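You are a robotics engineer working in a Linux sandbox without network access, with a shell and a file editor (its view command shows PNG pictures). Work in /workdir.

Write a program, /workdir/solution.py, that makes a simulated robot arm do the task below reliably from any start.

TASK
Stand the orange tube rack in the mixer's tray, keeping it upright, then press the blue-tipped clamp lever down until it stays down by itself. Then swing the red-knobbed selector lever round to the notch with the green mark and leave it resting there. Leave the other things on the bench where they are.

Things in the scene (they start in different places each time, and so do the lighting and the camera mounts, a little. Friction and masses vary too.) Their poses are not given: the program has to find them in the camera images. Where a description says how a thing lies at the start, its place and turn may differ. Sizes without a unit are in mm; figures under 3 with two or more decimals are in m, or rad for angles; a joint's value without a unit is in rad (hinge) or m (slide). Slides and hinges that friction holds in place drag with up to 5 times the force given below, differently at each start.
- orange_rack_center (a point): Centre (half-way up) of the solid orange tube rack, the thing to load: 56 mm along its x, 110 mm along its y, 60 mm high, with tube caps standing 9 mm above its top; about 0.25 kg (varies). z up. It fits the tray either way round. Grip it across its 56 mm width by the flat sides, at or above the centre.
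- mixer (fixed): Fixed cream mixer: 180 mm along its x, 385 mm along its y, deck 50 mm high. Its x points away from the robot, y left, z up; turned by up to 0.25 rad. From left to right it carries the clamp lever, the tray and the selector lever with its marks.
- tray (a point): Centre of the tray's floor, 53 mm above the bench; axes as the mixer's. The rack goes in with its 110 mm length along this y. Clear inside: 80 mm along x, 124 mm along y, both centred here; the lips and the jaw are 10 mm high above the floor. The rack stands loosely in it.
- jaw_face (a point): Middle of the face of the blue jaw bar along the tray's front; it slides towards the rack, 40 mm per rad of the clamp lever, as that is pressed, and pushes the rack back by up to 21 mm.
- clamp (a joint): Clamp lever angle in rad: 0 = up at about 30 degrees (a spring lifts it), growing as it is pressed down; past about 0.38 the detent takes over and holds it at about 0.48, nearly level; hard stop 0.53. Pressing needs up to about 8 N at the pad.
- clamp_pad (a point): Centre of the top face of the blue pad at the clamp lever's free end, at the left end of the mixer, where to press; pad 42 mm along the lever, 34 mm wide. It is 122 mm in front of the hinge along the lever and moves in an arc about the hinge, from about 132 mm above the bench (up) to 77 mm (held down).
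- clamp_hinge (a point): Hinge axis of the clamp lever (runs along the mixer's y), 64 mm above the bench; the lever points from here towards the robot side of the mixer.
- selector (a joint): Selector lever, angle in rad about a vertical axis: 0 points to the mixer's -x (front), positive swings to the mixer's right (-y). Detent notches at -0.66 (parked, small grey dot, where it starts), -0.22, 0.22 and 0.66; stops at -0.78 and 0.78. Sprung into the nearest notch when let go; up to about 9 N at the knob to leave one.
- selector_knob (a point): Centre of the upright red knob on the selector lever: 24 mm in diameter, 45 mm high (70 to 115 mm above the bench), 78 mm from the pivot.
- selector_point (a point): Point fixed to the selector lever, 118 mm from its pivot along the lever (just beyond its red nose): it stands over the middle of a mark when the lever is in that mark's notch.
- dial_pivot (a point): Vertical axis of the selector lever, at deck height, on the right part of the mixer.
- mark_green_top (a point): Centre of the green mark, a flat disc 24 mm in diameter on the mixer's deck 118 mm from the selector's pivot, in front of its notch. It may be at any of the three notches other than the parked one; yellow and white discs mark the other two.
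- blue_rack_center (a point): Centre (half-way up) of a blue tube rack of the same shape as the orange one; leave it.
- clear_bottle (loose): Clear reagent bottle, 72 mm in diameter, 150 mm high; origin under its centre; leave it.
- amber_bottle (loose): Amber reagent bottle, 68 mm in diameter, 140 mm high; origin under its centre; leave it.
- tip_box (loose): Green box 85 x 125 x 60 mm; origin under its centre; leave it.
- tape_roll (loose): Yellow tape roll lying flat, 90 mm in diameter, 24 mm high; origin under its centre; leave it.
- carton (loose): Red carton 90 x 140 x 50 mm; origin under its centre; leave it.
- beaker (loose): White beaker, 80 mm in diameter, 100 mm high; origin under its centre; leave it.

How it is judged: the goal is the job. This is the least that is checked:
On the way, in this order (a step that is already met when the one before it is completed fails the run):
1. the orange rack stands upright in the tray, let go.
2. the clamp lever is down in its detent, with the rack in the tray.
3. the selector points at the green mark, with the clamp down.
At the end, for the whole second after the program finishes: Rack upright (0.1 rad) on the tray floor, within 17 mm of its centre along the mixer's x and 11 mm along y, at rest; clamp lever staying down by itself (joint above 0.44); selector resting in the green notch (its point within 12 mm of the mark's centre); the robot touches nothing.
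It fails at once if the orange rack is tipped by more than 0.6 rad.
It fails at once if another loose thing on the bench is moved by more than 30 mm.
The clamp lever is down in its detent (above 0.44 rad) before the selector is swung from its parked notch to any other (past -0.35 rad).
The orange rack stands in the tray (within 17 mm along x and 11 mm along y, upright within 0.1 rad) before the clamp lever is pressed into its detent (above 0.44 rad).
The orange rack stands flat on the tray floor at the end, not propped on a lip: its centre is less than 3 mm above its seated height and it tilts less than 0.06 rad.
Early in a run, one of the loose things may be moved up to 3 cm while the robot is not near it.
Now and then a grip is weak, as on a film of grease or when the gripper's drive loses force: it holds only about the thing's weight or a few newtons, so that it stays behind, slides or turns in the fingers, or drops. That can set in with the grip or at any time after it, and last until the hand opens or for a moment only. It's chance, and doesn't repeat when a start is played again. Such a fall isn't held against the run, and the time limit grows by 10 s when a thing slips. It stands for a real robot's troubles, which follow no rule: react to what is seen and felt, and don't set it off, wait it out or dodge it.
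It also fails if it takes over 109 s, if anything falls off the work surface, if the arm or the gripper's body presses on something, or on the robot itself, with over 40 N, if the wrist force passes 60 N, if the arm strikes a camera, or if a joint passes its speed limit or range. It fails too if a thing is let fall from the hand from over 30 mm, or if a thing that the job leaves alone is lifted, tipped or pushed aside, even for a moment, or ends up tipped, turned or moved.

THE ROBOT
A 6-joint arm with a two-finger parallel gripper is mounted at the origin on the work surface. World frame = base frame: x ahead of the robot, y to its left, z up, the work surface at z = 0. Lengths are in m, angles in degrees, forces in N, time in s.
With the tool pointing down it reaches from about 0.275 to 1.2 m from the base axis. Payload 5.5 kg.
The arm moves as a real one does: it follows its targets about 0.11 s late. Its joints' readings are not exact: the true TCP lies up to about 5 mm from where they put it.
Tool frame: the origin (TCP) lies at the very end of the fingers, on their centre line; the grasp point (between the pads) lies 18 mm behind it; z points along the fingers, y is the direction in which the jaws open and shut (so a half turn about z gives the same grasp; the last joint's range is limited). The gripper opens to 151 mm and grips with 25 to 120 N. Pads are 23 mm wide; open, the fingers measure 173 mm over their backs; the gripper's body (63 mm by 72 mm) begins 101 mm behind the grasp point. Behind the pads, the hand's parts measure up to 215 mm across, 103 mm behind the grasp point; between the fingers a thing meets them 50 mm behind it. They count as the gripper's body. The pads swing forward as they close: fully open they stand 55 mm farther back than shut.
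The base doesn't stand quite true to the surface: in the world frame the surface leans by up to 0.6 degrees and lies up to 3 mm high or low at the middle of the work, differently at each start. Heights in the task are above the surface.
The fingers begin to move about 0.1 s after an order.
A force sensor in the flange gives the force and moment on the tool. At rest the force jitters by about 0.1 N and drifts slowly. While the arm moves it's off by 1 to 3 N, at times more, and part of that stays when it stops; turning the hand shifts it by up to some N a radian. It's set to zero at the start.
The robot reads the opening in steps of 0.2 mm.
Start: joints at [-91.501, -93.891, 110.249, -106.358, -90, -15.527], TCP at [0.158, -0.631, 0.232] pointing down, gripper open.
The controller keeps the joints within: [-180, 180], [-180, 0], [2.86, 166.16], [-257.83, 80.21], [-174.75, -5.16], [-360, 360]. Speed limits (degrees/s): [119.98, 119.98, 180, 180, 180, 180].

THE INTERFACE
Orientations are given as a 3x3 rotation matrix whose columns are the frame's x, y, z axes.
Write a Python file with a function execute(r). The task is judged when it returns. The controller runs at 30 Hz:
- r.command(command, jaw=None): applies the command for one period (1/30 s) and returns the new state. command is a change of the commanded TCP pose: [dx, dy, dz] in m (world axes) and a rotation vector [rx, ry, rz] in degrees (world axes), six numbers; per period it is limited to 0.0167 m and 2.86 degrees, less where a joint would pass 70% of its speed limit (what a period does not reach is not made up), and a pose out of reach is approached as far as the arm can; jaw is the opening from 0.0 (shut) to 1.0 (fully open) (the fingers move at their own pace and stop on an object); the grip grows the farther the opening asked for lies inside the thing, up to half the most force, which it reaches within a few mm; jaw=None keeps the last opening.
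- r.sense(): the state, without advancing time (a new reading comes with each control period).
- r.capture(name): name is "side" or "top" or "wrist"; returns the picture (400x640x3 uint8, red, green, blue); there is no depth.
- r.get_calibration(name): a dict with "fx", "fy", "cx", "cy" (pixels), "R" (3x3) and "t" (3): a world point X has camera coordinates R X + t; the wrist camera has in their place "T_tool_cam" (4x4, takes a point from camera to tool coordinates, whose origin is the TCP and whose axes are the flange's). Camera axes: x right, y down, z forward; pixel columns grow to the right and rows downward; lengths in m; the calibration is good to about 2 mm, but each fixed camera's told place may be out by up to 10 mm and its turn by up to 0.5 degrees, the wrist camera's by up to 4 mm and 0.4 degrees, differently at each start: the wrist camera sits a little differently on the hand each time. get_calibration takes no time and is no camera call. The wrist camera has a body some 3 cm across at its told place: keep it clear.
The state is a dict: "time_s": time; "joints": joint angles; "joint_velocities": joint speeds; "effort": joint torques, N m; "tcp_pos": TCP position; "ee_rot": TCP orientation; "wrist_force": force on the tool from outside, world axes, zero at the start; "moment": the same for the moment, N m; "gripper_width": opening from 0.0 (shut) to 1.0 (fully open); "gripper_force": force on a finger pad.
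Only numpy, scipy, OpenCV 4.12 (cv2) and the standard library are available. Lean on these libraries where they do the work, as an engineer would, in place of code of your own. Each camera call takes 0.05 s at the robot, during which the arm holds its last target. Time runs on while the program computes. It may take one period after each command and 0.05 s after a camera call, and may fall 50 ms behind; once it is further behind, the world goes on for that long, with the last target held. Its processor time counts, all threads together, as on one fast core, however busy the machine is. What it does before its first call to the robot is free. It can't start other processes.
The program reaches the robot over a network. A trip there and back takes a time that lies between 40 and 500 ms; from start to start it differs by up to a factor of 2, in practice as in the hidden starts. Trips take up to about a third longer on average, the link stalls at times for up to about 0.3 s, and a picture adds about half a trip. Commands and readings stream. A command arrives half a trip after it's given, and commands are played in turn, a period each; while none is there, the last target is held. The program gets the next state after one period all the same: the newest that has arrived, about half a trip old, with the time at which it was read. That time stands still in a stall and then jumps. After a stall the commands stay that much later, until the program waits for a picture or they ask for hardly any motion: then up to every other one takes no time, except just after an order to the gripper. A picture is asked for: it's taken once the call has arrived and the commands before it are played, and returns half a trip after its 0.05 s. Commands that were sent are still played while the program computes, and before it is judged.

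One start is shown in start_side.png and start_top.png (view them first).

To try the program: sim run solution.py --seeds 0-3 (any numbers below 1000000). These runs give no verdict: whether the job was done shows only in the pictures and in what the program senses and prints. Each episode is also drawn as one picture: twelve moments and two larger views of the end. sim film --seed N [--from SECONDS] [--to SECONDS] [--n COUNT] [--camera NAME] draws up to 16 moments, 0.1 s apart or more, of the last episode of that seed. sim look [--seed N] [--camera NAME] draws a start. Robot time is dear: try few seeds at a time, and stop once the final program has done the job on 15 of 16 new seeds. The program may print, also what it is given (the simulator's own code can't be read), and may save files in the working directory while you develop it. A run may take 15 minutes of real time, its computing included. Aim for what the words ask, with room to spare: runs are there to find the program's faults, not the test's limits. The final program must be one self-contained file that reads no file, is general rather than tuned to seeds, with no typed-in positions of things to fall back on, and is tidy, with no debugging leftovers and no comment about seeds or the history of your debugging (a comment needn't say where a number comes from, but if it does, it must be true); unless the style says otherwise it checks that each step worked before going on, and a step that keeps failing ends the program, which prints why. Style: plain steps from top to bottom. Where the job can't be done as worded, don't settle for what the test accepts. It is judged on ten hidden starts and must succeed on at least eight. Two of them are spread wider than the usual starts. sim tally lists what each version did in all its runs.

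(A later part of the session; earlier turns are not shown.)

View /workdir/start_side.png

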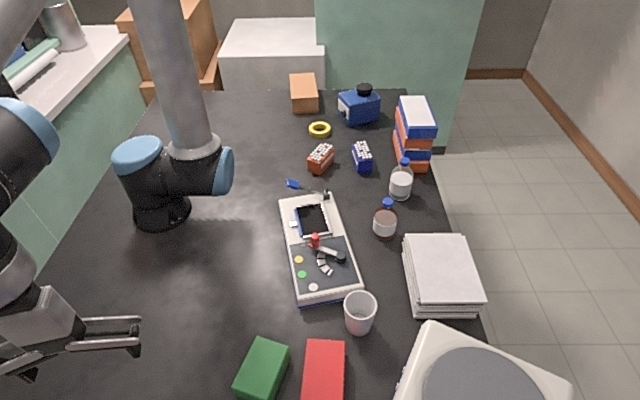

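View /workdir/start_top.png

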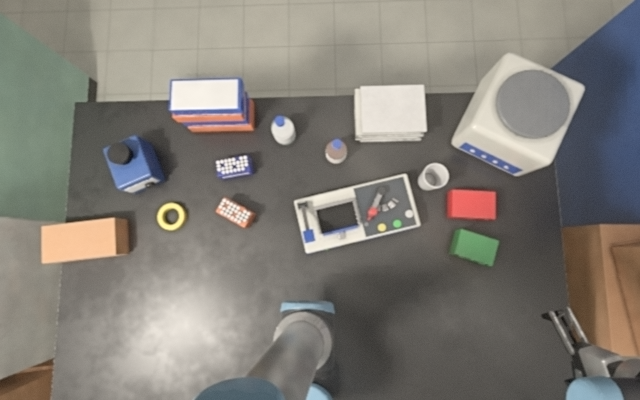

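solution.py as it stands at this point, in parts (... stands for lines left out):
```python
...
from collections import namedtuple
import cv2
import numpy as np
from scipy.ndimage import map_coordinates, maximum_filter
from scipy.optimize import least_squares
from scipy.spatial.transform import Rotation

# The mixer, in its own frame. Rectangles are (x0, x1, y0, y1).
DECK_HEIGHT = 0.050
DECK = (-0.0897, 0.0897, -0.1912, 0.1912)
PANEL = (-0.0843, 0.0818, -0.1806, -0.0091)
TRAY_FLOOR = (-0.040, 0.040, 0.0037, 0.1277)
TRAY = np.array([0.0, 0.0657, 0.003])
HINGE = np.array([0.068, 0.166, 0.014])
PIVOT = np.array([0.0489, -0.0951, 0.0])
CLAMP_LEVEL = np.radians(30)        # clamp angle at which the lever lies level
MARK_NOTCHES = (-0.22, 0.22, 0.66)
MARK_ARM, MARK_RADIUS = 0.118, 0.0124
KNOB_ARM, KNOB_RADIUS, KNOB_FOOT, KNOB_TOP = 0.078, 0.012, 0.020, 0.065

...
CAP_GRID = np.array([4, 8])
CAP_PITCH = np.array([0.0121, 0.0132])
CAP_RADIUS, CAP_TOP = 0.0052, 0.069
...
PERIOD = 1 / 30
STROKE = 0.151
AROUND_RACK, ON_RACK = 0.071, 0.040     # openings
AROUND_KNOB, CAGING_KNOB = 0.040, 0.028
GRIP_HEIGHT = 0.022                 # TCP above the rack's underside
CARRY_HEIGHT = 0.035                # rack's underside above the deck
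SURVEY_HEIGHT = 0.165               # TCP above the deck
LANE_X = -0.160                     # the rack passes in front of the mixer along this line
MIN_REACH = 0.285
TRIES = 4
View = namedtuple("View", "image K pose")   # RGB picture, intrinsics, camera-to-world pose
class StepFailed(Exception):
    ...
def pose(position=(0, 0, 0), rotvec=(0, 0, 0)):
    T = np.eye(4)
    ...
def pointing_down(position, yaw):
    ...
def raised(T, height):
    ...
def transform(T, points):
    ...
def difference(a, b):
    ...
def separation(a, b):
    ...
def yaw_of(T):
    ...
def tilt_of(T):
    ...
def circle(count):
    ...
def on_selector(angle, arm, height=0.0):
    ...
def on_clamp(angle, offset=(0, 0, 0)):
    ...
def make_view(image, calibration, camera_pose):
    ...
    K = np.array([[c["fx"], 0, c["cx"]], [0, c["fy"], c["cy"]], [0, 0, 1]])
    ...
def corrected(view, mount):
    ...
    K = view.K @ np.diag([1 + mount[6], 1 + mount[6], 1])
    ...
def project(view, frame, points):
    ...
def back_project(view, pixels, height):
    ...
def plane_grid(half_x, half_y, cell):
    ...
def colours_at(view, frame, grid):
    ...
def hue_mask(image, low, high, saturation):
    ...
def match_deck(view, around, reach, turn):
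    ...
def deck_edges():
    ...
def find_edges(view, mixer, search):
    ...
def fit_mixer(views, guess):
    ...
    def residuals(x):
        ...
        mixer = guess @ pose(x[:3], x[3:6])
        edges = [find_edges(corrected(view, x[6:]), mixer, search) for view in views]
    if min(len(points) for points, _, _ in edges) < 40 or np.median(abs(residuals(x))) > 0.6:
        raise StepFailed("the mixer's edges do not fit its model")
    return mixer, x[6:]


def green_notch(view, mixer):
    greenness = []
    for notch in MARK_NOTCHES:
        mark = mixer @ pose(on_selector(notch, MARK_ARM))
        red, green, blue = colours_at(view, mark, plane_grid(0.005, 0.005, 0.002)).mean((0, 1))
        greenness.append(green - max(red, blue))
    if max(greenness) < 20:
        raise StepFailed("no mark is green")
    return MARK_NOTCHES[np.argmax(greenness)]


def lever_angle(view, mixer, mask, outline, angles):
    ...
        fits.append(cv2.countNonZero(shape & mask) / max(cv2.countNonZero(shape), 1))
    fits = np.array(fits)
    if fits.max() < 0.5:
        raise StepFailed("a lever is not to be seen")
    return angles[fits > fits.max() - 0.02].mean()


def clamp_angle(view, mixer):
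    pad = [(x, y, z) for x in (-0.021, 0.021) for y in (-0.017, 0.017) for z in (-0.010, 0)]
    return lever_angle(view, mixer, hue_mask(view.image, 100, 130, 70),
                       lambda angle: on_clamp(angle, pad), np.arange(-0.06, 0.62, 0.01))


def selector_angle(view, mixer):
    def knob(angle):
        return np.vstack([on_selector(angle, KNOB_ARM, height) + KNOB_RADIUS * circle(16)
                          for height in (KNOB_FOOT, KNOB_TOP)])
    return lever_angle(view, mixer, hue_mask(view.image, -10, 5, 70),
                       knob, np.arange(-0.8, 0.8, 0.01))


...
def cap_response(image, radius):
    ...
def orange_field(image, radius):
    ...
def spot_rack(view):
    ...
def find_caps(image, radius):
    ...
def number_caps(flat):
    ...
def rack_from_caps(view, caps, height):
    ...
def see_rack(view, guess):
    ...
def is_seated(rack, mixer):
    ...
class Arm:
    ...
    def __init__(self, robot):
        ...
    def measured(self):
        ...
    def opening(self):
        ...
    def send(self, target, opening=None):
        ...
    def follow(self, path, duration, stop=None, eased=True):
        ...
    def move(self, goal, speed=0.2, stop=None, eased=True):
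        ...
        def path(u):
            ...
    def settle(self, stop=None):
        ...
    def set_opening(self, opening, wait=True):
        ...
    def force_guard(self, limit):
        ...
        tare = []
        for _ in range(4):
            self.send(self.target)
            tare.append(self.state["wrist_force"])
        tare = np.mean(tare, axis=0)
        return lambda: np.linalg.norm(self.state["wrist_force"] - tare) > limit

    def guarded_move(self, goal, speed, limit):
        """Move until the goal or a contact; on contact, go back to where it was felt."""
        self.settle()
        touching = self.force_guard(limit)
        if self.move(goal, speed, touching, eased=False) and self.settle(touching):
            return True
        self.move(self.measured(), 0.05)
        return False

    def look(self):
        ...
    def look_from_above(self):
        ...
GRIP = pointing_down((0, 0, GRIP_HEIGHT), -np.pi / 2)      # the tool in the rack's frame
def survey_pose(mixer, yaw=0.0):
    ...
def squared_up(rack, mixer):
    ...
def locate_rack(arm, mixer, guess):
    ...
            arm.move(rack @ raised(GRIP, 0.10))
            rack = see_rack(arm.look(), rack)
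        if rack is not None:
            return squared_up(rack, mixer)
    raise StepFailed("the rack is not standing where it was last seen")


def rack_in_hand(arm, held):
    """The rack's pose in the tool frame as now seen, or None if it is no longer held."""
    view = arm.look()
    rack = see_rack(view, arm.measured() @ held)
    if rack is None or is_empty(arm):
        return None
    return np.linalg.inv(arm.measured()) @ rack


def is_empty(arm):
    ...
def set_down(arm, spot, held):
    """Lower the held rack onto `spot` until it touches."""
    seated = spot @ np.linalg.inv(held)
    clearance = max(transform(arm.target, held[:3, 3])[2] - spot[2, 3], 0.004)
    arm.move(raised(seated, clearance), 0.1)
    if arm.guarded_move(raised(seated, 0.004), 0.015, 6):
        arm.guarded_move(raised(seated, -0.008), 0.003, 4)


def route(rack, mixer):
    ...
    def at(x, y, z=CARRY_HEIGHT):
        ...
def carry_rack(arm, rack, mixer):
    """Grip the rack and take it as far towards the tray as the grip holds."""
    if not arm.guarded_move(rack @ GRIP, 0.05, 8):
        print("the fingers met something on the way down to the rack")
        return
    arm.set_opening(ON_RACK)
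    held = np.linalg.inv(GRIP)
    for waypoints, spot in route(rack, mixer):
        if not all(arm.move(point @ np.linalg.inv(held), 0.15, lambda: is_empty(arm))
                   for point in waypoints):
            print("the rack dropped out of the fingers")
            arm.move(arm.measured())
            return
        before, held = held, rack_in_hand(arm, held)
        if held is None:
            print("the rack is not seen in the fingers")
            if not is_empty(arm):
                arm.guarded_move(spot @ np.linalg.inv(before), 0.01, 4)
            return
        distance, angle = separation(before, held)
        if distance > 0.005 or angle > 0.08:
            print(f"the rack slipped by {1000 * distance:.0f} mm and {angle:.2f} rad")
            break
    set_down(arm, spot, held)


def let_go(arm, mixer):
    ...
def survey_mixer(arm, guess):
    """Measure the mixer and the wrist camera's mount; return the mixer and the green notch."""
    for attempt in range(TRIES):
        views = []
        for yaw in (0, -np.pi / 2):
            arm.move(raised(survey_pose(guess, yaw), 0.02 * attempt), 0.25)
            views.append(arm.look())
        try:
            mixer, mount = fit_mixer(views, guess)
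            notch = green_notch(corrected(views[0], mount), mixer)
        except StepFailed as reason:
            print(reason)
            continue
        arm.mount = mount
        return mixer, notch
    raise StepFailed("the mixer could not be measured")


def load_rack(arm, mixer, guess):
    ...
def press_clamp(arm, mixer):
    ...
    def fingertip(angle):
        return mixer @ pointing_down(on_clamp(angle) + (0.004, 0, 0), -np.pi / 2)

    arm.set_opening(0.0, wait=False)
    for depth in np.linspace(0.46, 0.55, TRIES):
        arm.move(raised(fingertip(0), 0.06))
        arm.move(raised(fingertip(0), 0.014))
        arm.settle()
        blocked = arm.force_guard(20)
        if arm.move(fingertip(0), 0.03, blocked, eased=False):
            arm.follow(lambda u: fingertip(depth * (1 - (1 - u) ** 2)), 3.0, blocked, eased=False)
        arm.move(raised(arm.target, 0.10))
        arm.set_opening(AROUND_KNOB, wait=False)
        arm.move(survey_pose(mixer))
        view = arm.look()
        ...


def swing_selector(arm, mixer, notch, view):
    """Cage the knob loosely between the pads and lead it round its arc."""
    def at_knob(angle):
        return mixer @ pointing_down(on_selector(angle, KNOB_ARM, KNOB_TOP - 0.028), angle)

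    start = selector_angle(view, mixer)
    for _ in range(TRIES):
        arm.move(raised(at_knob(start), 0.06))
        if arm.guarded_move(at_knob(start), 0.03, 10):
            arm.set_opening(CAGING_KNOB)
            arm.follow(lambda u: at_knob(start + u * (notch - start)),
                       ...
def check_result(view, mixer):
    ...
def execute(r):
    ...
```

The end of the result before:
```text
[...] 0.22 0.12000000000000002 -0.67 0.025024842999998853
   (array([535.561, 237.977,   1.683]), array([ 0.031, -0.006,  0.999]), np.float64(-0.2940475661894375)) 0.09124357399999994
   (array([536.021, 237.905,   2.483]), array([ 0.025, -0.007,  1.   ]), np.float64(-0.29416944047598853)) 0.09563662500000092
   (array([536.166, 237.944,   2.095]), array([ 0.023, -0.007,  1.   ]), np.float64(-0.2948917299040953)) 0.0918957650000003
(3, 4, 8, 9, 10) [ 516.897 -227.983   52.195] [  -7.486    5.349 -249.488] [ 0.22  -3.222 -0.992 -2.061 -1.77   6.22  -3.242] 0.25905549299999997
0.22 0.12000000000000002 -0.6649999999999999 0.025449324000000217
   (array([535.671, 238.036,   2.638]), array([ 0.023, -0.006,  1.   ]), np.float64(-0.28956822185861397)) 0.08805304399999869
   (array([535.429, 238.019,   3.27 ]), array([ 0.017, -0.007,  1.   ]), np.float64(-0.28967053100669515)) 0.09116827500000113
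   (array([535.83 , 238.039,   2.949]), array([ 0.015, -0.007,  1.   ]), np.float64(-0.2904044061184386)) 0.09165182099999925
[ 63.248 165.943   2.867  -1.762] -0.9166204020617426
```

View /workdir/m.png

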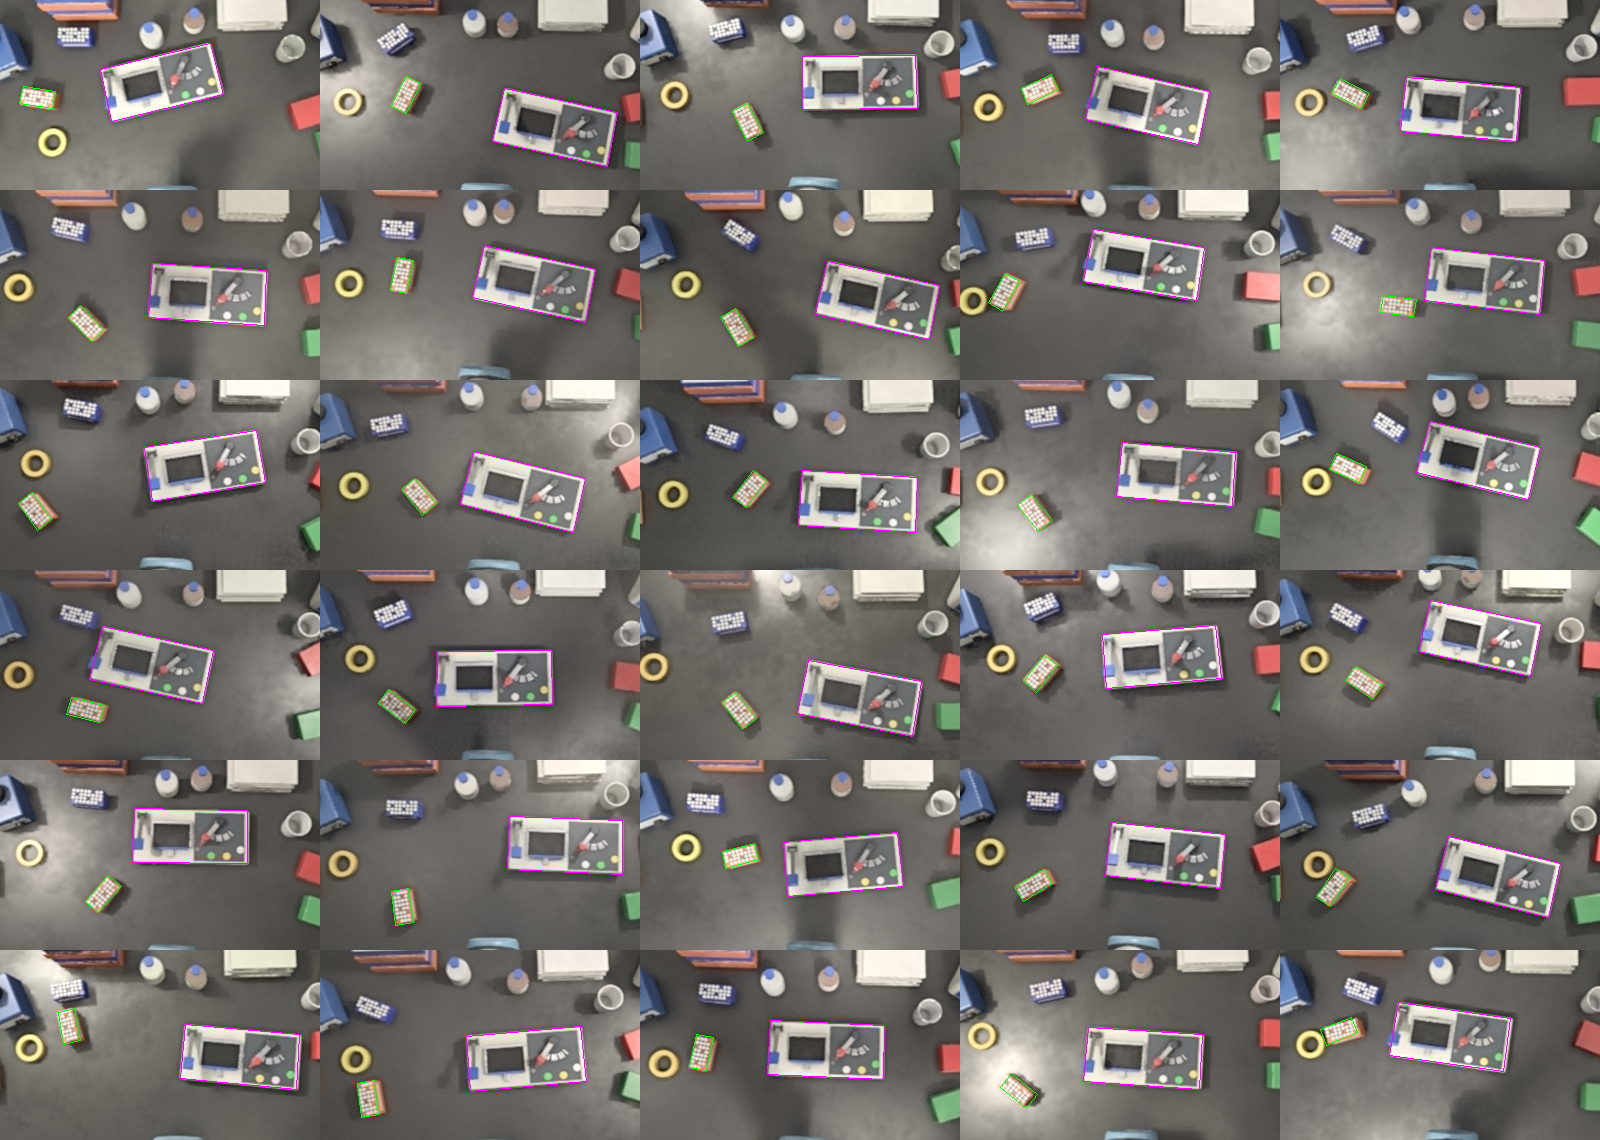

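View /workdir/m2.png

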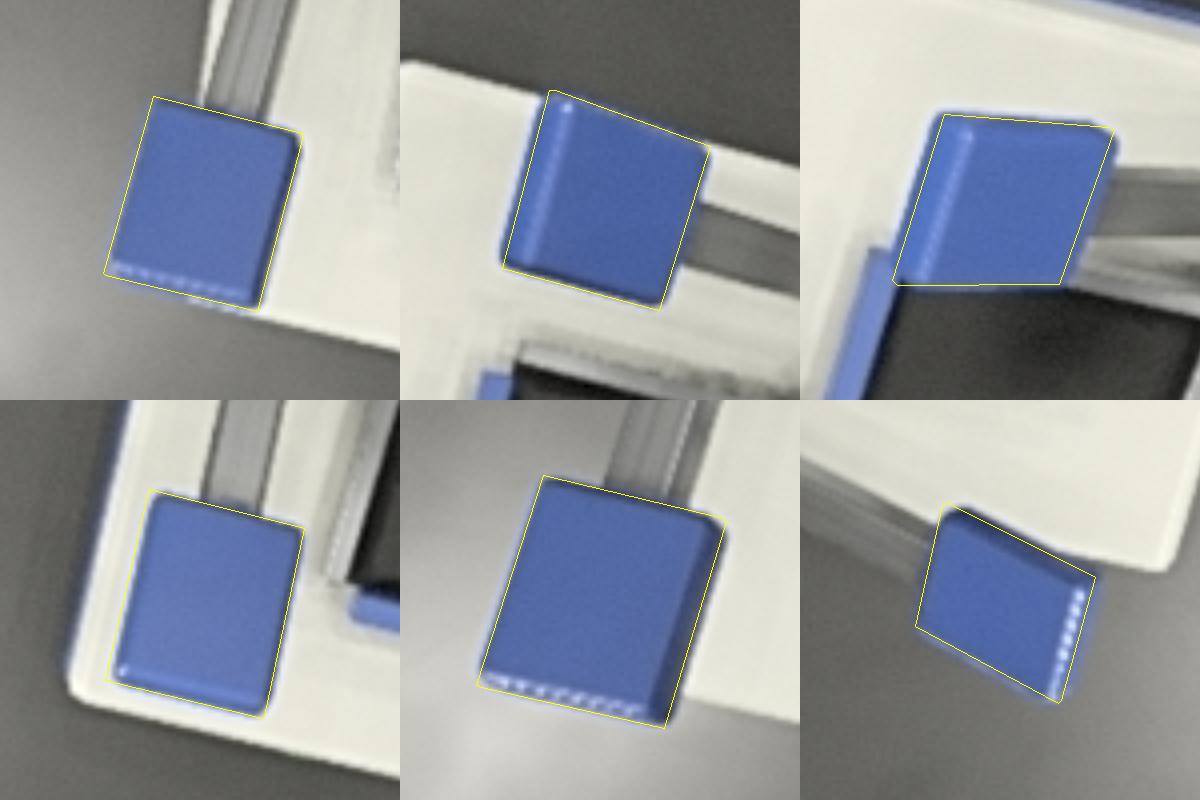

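```bash
cd /workdir; sed -i 's/HINGE = np.array(\[0.068/HINGE = np.array([0.066/; s/for z in (-0.010, 0)/for z in (-0.008, 0)/' solution.py
cat > wrap.txt <<'E'


import pickle, os
_execute = execute
class _R:
    def __init__(s, r): s.r=r; s.pics=[]; s.st=[]
    def sense(s): return s.r.sense()
    def get_calibration(s,n): return s.r.get_calibration(n)
    def command(s,c,j=None):
        x=s.r.command(c,j); s.st.append((x,np.array(c),j)); return x
    def capture(s,n):
        im=s.r.capture(n); s.pics.append((n,im,s.r.get_calibration(n),s.r.sense())); return im
def _f(T): return 'None' if T is None else f"{(T[:3,3]*1e3).round(1)} z{T[:2,2].round(3)} yaw{yaw_of(T):.3f}"
def execute(r):
    np.set_printoptions(suppress=True,linewidth=200)
    R=_R(r); G=globals(); keep={}
    def spy(name,fmt,owner=None):
        f=getattr(owner,name) if owner else G[name]
        def g(*a,**k):
            o=f(*a,**k); print(f"{r.sense()['time_s']:.1f} {name}",fmt(o,a)); return o
        setattr(owner,name,g) if owner else G.__setitem__(name,g)
    def fm(o,a): keep['m'],keep['mount']=o; return _f(o[0])+str((o[1]*1e3).round(1))
    spy('fit_mixer',fm)
    spy('see_rack',lambda o,a:_f(None if o is None else np.linalg.inv(keep['m']@pose(TRAY))@o))
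    spy('rack_in_hand',lambda o,a:_f(None if o is None else GRIP@o)+f" w{a[0].opening()*1e3:.1f} F{a[0].state['gripper_force']:.0f}")
    for n in ('clamp_angle','selector_angle','green_notch'): spy(n,lambda o,a:round(o,3))
    spy('guarded_move',lambda o,a:f"{o} {(a[0].target[2,3]-a[1][2,3])*1e3:.1f}",Arm)
    try: _execute(R)
    finally:
        p=R.pics[0][2]['t']; n=f"d/run_{abs(hash(tuple(p)))%100000}.pkl"; print(n); pickle.dump((R.pics,R.st,keep),open(n,'wb'))
E
cat solution.py wrap.txt > dbg.py; sim run dbg.py --seeds 0
```

```text
seed 0: ran (73.06 s, 1.19 s of it while the program computed)
  peaks (forces smoothed over 0.04 s; joint_speed as a share of its limit): {'wrist_N': 18.61, 'joint_speed': 0.44}
  printed:
    6.4 fit_mixer [ 523.8 -223.6   55.1] z[-0.002  0.008] yaw-0.245[ -3.7  -5.9  -1.3   1.4  -5.   -0.9 -14.3]
    6.4 green_notch 0.22
    9.9 see_rack [-93.  380.5 -49.7] z[ 0.001 -0.006] yaw-0.041
    11.8 see_rack [-94.2 379.9 -48.8] z[-0.003  0.002] yaw-0.040
    14.4 guarded_move True -0.0
    16.6 see_rack [-90.5 381.1 -31.9] z[-0.013 -0.009] yaw-0.036
    16.6 rack_in_hand [ 3.8  1.6 -0.8] z[-0.013 -0.009] yaw0.004 w54.7 F64
    20.8 see_rack [-160.6   -0.8   27.3] z[0.006 0.025] yaw-0.002
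    20.8 rack_in_hand [ 3.5  0.7 -5.2] z[-0.007  0.016] yaw0.002 w54.4 F70
    23.2 see_rack [-1.   0.9 30.9] z[ 0.008 -0.005] yaw0.002
    23.2 rack_in_hand [ 2.8  1.5 -6.1] z[0.    0.011] yaw0.004 w54.4 F70
    26.2 guarded_move False 3.8
    29.2 see_rack [0.8 4.  2.7] z[ 0.018 -0.13 ] yaw0.000
    31.0 see_rack [1.1 1.7 2.6] z[-0.002 -0.094] yaw-0.002
    33.7 guarded_move True 0.0
    35.9 see_rack [ 4.2  2.7 31.7] z[-0.005 -0.1  ] yaw0.003
    35.9 rack_in_hand [ 3.3  1.2 -0.2] z[-0.004 -0.006] yaw0.005 w54.7 F64
    37.3 see_rack [-0.1 -0.1 31.9] z[-0.003  0.   ] yaw-0.001
    37.3 rack_in_hand [3.5 1.  0. ] z[-0.007 -0.005] yaw0.004 w54.7 F64
    40.3 guarded_move False 0.9
    43.1 see_rack [0.3 6.2 2.8] z[ 0.017 -0.132] yaw-0.003
    44.9 see_rack [-0.6  7.7  1.8] z[ 0.012 -0.14 ] yaw-0.005
    47.6 guarded_move True 0.0
    49.7 see_rack [ 3.3  5.  32.3] z[-0.002 -0.102] yaw-0.036
    49.7 rack_in_hand [ 4.  -2.5  0.9] z[-0.014  0.039] yaw-0.030 w54.9 F63
    51.3 see_rack [-0.4  0.2 31.7] z[ 0.001 -0.001] yaw0.002
    51.3 rack_in_hand [ 3.9 -2.4  0.9] z[-0.014  0.038] yaw-0.028 w54.9 F63
    54.1 guarded_move False 4.0
    56.8 see_rack [0.  4.1 2.8] z[ 0.02  -0.128] yaw0.013
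    58.6 see_rack [-1.3  7.5  1.3] z[ 0.018 -0.159] yaw0.009
    61.3 guarded_move True 0.0
    63.6 see_rack [ 2.5  3.1 32.5] z[ 0.004 -0.1  ] yaw-0.019
    63.6 rack_in_hand [ 3.9 -4.2  1.5] z[-0.014  0.059] yaw-0.027 w55.1 F63
    the rack slipped by 6 mm and 0.07 rad
    66.8 guarded_move False 3.8
    69.7 see_rack [0.1 3.7 2.8] z[ 0.016 -0.123] yaw0.009
    71.5 see_rack [-1.3  7.4  1.3] z[ 0.017 -0.158] yaw0.006
    stopped: the rack could not be stood in the tray
    d/run_3960.pkl
seed 0 drawn, picture: /workdir/pics/film_3_0.png
1 run
```

```bash
cd /workdir; cat > v.py <<'E'
import pickle,sys
from solution import *
np.set_printoptions(precision=3,suppress=True,linewidth=170)
def V(l):
    n,im,c,s=l
    if n=='wrist':
        T=pose(s['tcp_pos']);T[:3,:3]=s['ee_rot'];return make_view(im,c,T@c['T_tool_cam'])
    T=pose(c['t']);T[:3,:3]=c['R'];return make_view(im,c,np.linalg.inv(T))
if __name__=='__main__':
    P,S,K=pickle.load(open(sys.argv[1],'rb'));I=[P[int(i)][1][...,::-1] for i in sys.argv[2:]]
    if len(I)%2:I.append(I[0]*0)
    cv2.imwrite('m.png',np.vstack([np.hstack(I[i:i+2]) for i in range(0,len(I),2)]))
E
python3 v.py d/run_3960.pkl 1 2 4 5 6 7 8 9; python3 -c "
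from v import *
P,S,K=pickle.load(open('d/run_3960.pkl','rb'))
for x,c,j in S:
  if 24.5<x['time_s']<27: print(round(x['time_s'],2),x['tcp_pos']*1e3,x['wrist_force'],x['moment'],round(c[2]*1e3,2))"
```

View /workdir/m.png

```text
24.57 [ 536.244 -160.533  116.236] [ 3.855 -1.52  -2.598] [-0.074 -0.133 -0.004] -0.49
24.62 [ 536.249 -160.545  115.569] [ 3.999 -1.577 -2.698] [-0.088 -0.126 -0.006] -0.49
24.66 [ 536.227 -160.527  115.095] [ 3.567 -1.172 -2.756] [-0.076 -0.129  0.003] -0.49
24.69 [ 536.22  -160.522  114.617] [ 3.358 -1.339 -2.882] [-0.08  -0.122  0.01 ] -0.49
24.7 [ 536.215 -160.52   114.495] [ 3.316 -1.493 -3.045] [-0.094 -0.107  0.008] -0.49
24.73 [ 536.21  -160.511  113.996] [ 3.061 -1.719 -2.824] [-0.082 -0.109 -0.011] -0.49
24.77 [ 536.203 -160.507  113.496] [ 3.307 -1.676 -3.046] [-0.087 -0.112  0.004] -0.49
24.81 [ 536.199 -160.512  112.882] [ 3.29  -1.366 -2.887] [-0.087 -0.129  0.003] -0.49
24.84 [ 536.2   -160.507  112.389] [ 4.275 -1.515 -2.926] [-0.086 -0.13  -0.002] -0.49
24.88 [ 536.199 -160.506  111.893] [ 3.572 -1.429 -2.84 ] [-0.087 -0.122  0.004] -0.49
24.88 [ 536.194 -160.504  111.765] [ 3.723 -1.438 -2.764] [-0.094 -0.116 -0.004] -0.49
24.92 [ 536.192 -160.505  111.272] [ 3.751 -1.608 -2.903] [-0.09  -0.118 -0.001] -0.49
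24.95 [ 536.194 -160.506  110.781] [ 3.903 -1.642 -3.074] [-0.106 -0.124 -0.002] -0.49
25.03 [ 536.196 -160.505  109.55 ] [ 4.101 -1.692 -3.261] [-0.089 -0.139  0.005] -0.49
25.07 [ 536.193 -160.504  109.053] [ 4.104 -1.591 -2.969] [-0.086 -0.133  0.007] -0.49
25.1 [ 536.19  -160.501  108.551] [ 3.687 -1.63  -3.042] [-0.094 -0.131  0.002] -0.49
25.13 [ 536.195 -160.505  108.066] [ 3.949 -1.655 -3.014] [-0.086 -0.13   0.001] -0.49
25.17 [ 536.194 -160.503  107.571] [ 3.897 -1.7   -2.988] [-0.094 -0.134 -0.002] -0.49
25.19 [ 536.196 -160.505  107.201] [ 3.88  -1.748 -3.089] [-0.089 -0.124  0.006] -0.49
25.23 [ 536.196 -160.509  106.707] [ 4.032 -1.951 -2.936] [-0.086 -0.127  0.005] -0.49
25.26 [ 536.195 -160.502  106.215] [ 3.872 -1.997 -2.849] [-0.089 -0.121 -0.007] -0.49
25.29 [ 536.195 -160.507  105.725] [ 3.947 -1.74  -2.615] [-0.097 -0.145  0.002] -0.49
25.32 [ 536.191 -160.504  105.226] [ 3.558 -1.435 -2.703] [-0.087 -0.127  0.003] -0.49
25.36 [ 536.193 -160.505  104.73 ] [ 3.756 -1.595 -2.855] [-0.091 -0.126  0.013] -0.49
25.37 [ 536.199 -160.51   104.615] [ 3.783 -1.663 -2.625] [-0.088 -0.144  0.005] -0.49
25.39 [ 536.194 -160.503  104.239] [ 3.979 -1.729 -2.83 ] [-0.104 -0.145  0.007] -0.49
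25.43 [ 536.193 -160.506  103.748] [ 3.942 -1.624 -3.126] [-0.09  -0.143  0.01 ] -0.49
25.46 [ 536.196 -160.506  103.257] [ 3.62  -1.464 -2.964] [-0.084 -0.124 -0.004] -0.49
25.47 [ 536.193 -160.505  103.132] [ 4.074 -1.559 -2.847] [-0.089 -0.133  0.003] -0.49
25.49 [ 536.194 -160.502  102.761] [ 4.211 -1.368 -2.58 ] [-0.084 -0.129  0.001] -0.49
25.52 [ 536.193 -160.504  102.268] [ 3.99  -1.783 -2.872] [-0.081 -0.132 -0.002] -0.49
25.56 [ 536.194 -160.51   101.776] [ 3.771 -1.594 -2.977] [-0.102 -0.124  0.002] -0.49
25.62 [ 536.193 -160.507  100.79 ] [ 3.786 -1.922 -2.662] [-0.078 -0.13  -0.001] -0.49
25.69 [ 536.19  -160.501   99.799] [ 3.455 -1.675 -2.463] [-0.085 -0.134 -0.003] -0.49
25.73 [ 536.194 -160.505   99.309] [ 3.433 -1.658 -2.358] [-0.092 -0.137  0.01 ] -0.49
25.75 [ 536.19  -160.506   98.935] [ 3.615 -1.624 -2.185] [-0.086 -0.133  0.013] -0.49
25.78 [ 536.189 -160.502   98.439] [ 3.888 -1.343 -2.51 ] [-0.091 -0.114  0.022] -0.49
25.78 [ 536.189 -160.502   98.439] [ 3.888 -1.343 -2.51 ] [-0.091 -0.114  0.022] -0.49
25.78 [ 536.189 -160.502   98.439] [ 3.888 -1.343 -2.51 ] [-0.091 -0.114  0.022] -0.49
25.78 [ 536.189 -160.502   98.439] [ 3.888 -1.343 -2.51 ] [-0.091 -0.114  0.022] 0.0
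25.78 [ 536.189 -160.502   98.439] [ 3.888 -1.343 -2.51 ] [-0.091 -0.114  0.022] 0.0
25.78 [ 536.189 -160.502   98.439] [ 3.888 -1.343 -2.51 ] [-0.091 -0.114  0.022] 0.0
25.98 [ 536.19  -160.506   95.479] [ 3.784 -1.56  -2.326] [-0.1   -0.122  0.003] 0.0
26.02 [ 536.189 -160.499   94.986] [ 3.771 -1.684 -2.43 ] [-0.087 -0.145  0.015] 0.0
26.06 [ 536.198 -160.507   94.375] [ 3.659 -1.834 -2.271] [-0.096 -0.127  0.013] 0.0
26.09 [ 536.188 -160.507   93.876] [ 3.822 -1.921 -2.095] [-0.101 -0.103  0.006] 0.0
26.12 [ 536.244 -160.556   93.45 ] [ 3.179 -2.356  3.032] [0.062 0.271 0.057] 0.0
26.14 [ 536.315 -160.612   93.295] [ 2.814 -2.438  4.535] [0.196 0.436 0.087] 0.39
26.14 [ 536.315 -160.612   93.295] [ 2.814 -2.438  4.535] [0.196 0.436 0.087] 0.94
26.16 [ 536.401 -160.673   93.153] [ 2.414 -2.667  6.353] [0.308 0.57  0.085] 1.12
26.19 [ 536.585 -160.81    92.893] [ 1.211 -2.393 10.059] [0.498 0.779 0.131] 0.94
26.23 [ 536.777 -160.947   92.641] [ 0.864 -2.552 13.794] [0.655 0.989 0.154] 0.39
26.32 [ 537.326 -161.379   91.82 ] [ 1.74  -4.605 17.382] [-0.01   0.638  0.103] 0.0
26.36 [ 537.447 -161.513   91.528] [ 1.769 -5.534 17.733] [-0.166  0.605  0.076] 0.0
26.39 [ 537.517 -161.59    91.337] [ 1.701 -5.472 17.104] [-0.215  0.586  0.064] 0.0
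26.43 [ 537.559 -161.632   91.227] [ 1.344 -5.268 18.769] [-0.107  0.78   0.102] 0.0
26.44 [ 537.571 -161.646   91.204] [ 1.596 -5.106 17.443] [-0.187  0.654  0.087] 0.0
26.48 [ 537.575 -161.667   91.167] [ 2.002 -5.311 17.506] [-0.179  0.455  0.055] 0.0
26.51 [ 537.565 -161.632   91.253] [ 3.281 -4.555 15.603] [-0.051 -0.014  0.012] 0.0
26.53 [ 537.507 -161.517   91.425] [ 5.319 -3.365 11.659] [ 0.206 -0.776 -0.088] 0.0
26.57 [ 537.421 -161.315   91.84 ] [ 5.822 -2.429  5.893] [ 0.318 -0.93  -0.109] 0.0
26.6 [ 537.069 -161.046   92.261] [ 4.242 -1.895  0.903] [ 0.089 -0.422 -0.045] 0.0
26.64 [ 536.527 -160.734   92.677] [ 3.452 -1.442 -3.187] [-0.062 -0.035  0.009] 0.0
26.68 [ 536.26  -160.566   92.902] [ 3.572 -1.373 -3.068] [-0.058 -0.071  0.011] 0.0
26.71 [ 536.144 -160.494   93.053] [ 3.572 -1.736 -2.922] [-0.125 -0.044 -0.007] 0.0
26.74 [ 536.176 -160.52    93.216] [ 3.749 -1.84   0.119] [-0.07  -0.129  0.002] 0.0
26.77 [ 536.256 -160.564   93.367] [ 3.861 -1.827  0.056] [-0.074 -0.13   0.013] 0.0
26.81 [ 536.266 -160.577   93.435] [ 3.93  -1.993  0.047] [-0.078 -0.138 -0.001] 0.0
26.84 [ 536.265 -160.572   93.455] [ 3.87  -1.921  0.031] [-0.085 -0.142  0.013] 0.48
26.88 [ 536.259 -160.57    93.46 ] [ 3.96  -1.916 -0.022] [-0.075 -0.146 -0.004] 1.37
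26.92 [ 536.246 -160.559   93.452] [ 3.96  -1.918 -0.139] [-0.078 -0.131  0.008] 2.16
26.92 [ 536.246 -160.559   93.452] [ 3.96  -1.918 -0.139] [-0.078 -0.131  0.008] 2.84
26.92 [ 536.246 -160.559   93.452] [ 3.96  -1.918 -0.139] [-0.078 -0.131  0.008] 3.42
26.92 [ 536.246 -160.559   93.452] [ 3.96  -1.918 -0.139] [-0.078 -0.131  0.008] 3.89
26.92 [ 536.246 -160.559   93.452] [ 3.96  -1.918 -0.139] [-0.078 -0.131  0.008] 4.26
26.92 [ 536.246 -160.559   93.452] [ 3.96  -1.918 -0.139] [-0.078 -0.131  0.008] 4.52
```

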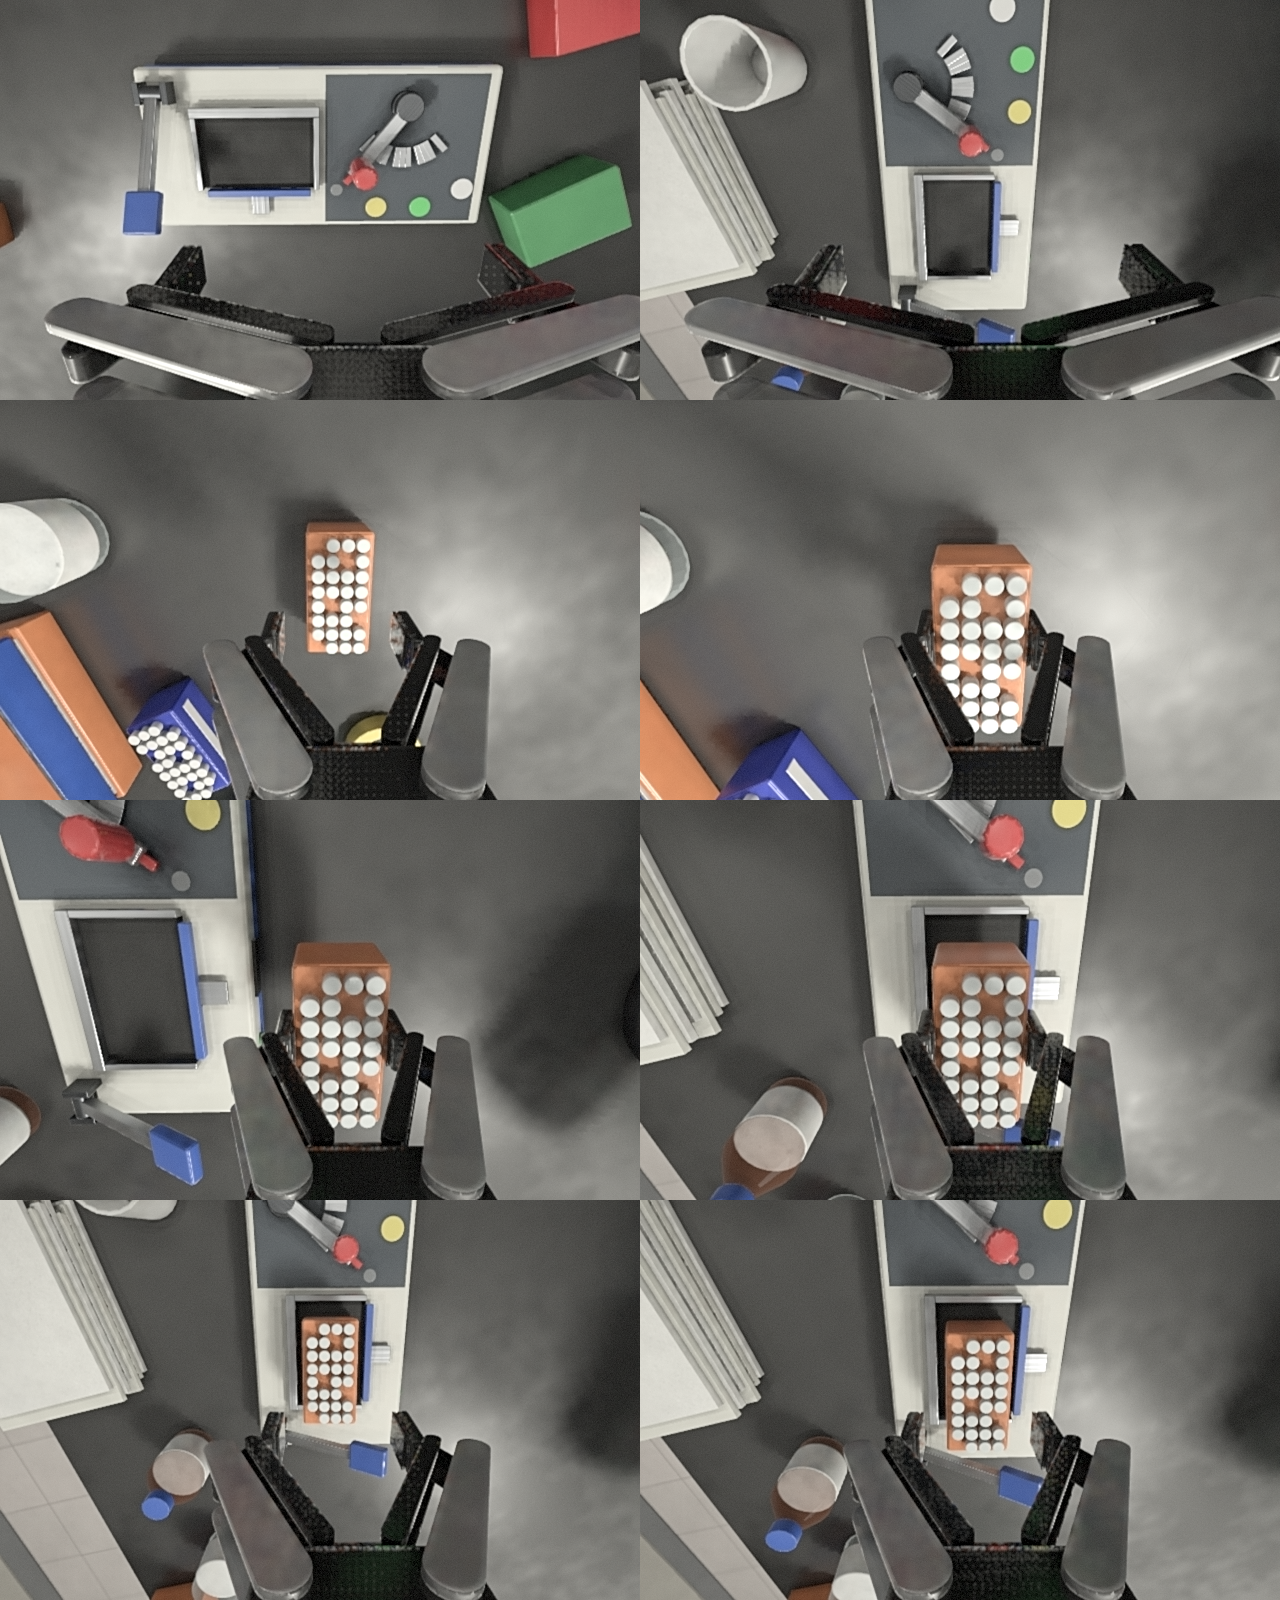

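```bash
cd /workdir; cat > t2.py <<'E'
from v import *
P,S,K=pickle.load(open('d/run_3960.pkl','rb'))
o=[]
g=match_deck(V(P[0]),pose((.6,0,.05)),.4,.45);print(g[:3,3],yaw_of(g))
for i in (1,2):
    v=corrected(V(P[i]),K['mount']);im=cv2.resize(v.image,None,fx=2,fy=2)
    c=match_deck(V(P[i]),g,.045,.075);print(c[:3,3],yaw_of(c))
    for p in project(V(P[i]),c,deck_edges()[0]): cv2.circle(im,np.int32(p*2+.5),1,(0,0,255),-1)
    for p in project(v,K['m'],deck_edges()[0]): cv2.circle(im,np.int32(p*2+.5),1,(255,0,0),-1)
    for p in find_edges(v,K['m'],2)[1]: cv2.circle(im,np.int32(p*2+.5),1,(0,255,0),-1)
    o.append(im[:660,200:1100,::-1])
cv2.imwrite('m.png',np.vstack(o))
E
python3 t2.py
```

View /workdir/m.png

```text
[ 0.522 -0.222  0.05 ] -0.24999999999999983
[ 0.512 -0.225  0.05 ] -0.2249999999999998
[ 0.521 -0.212  0.05 ] -0.24999999999999983
```

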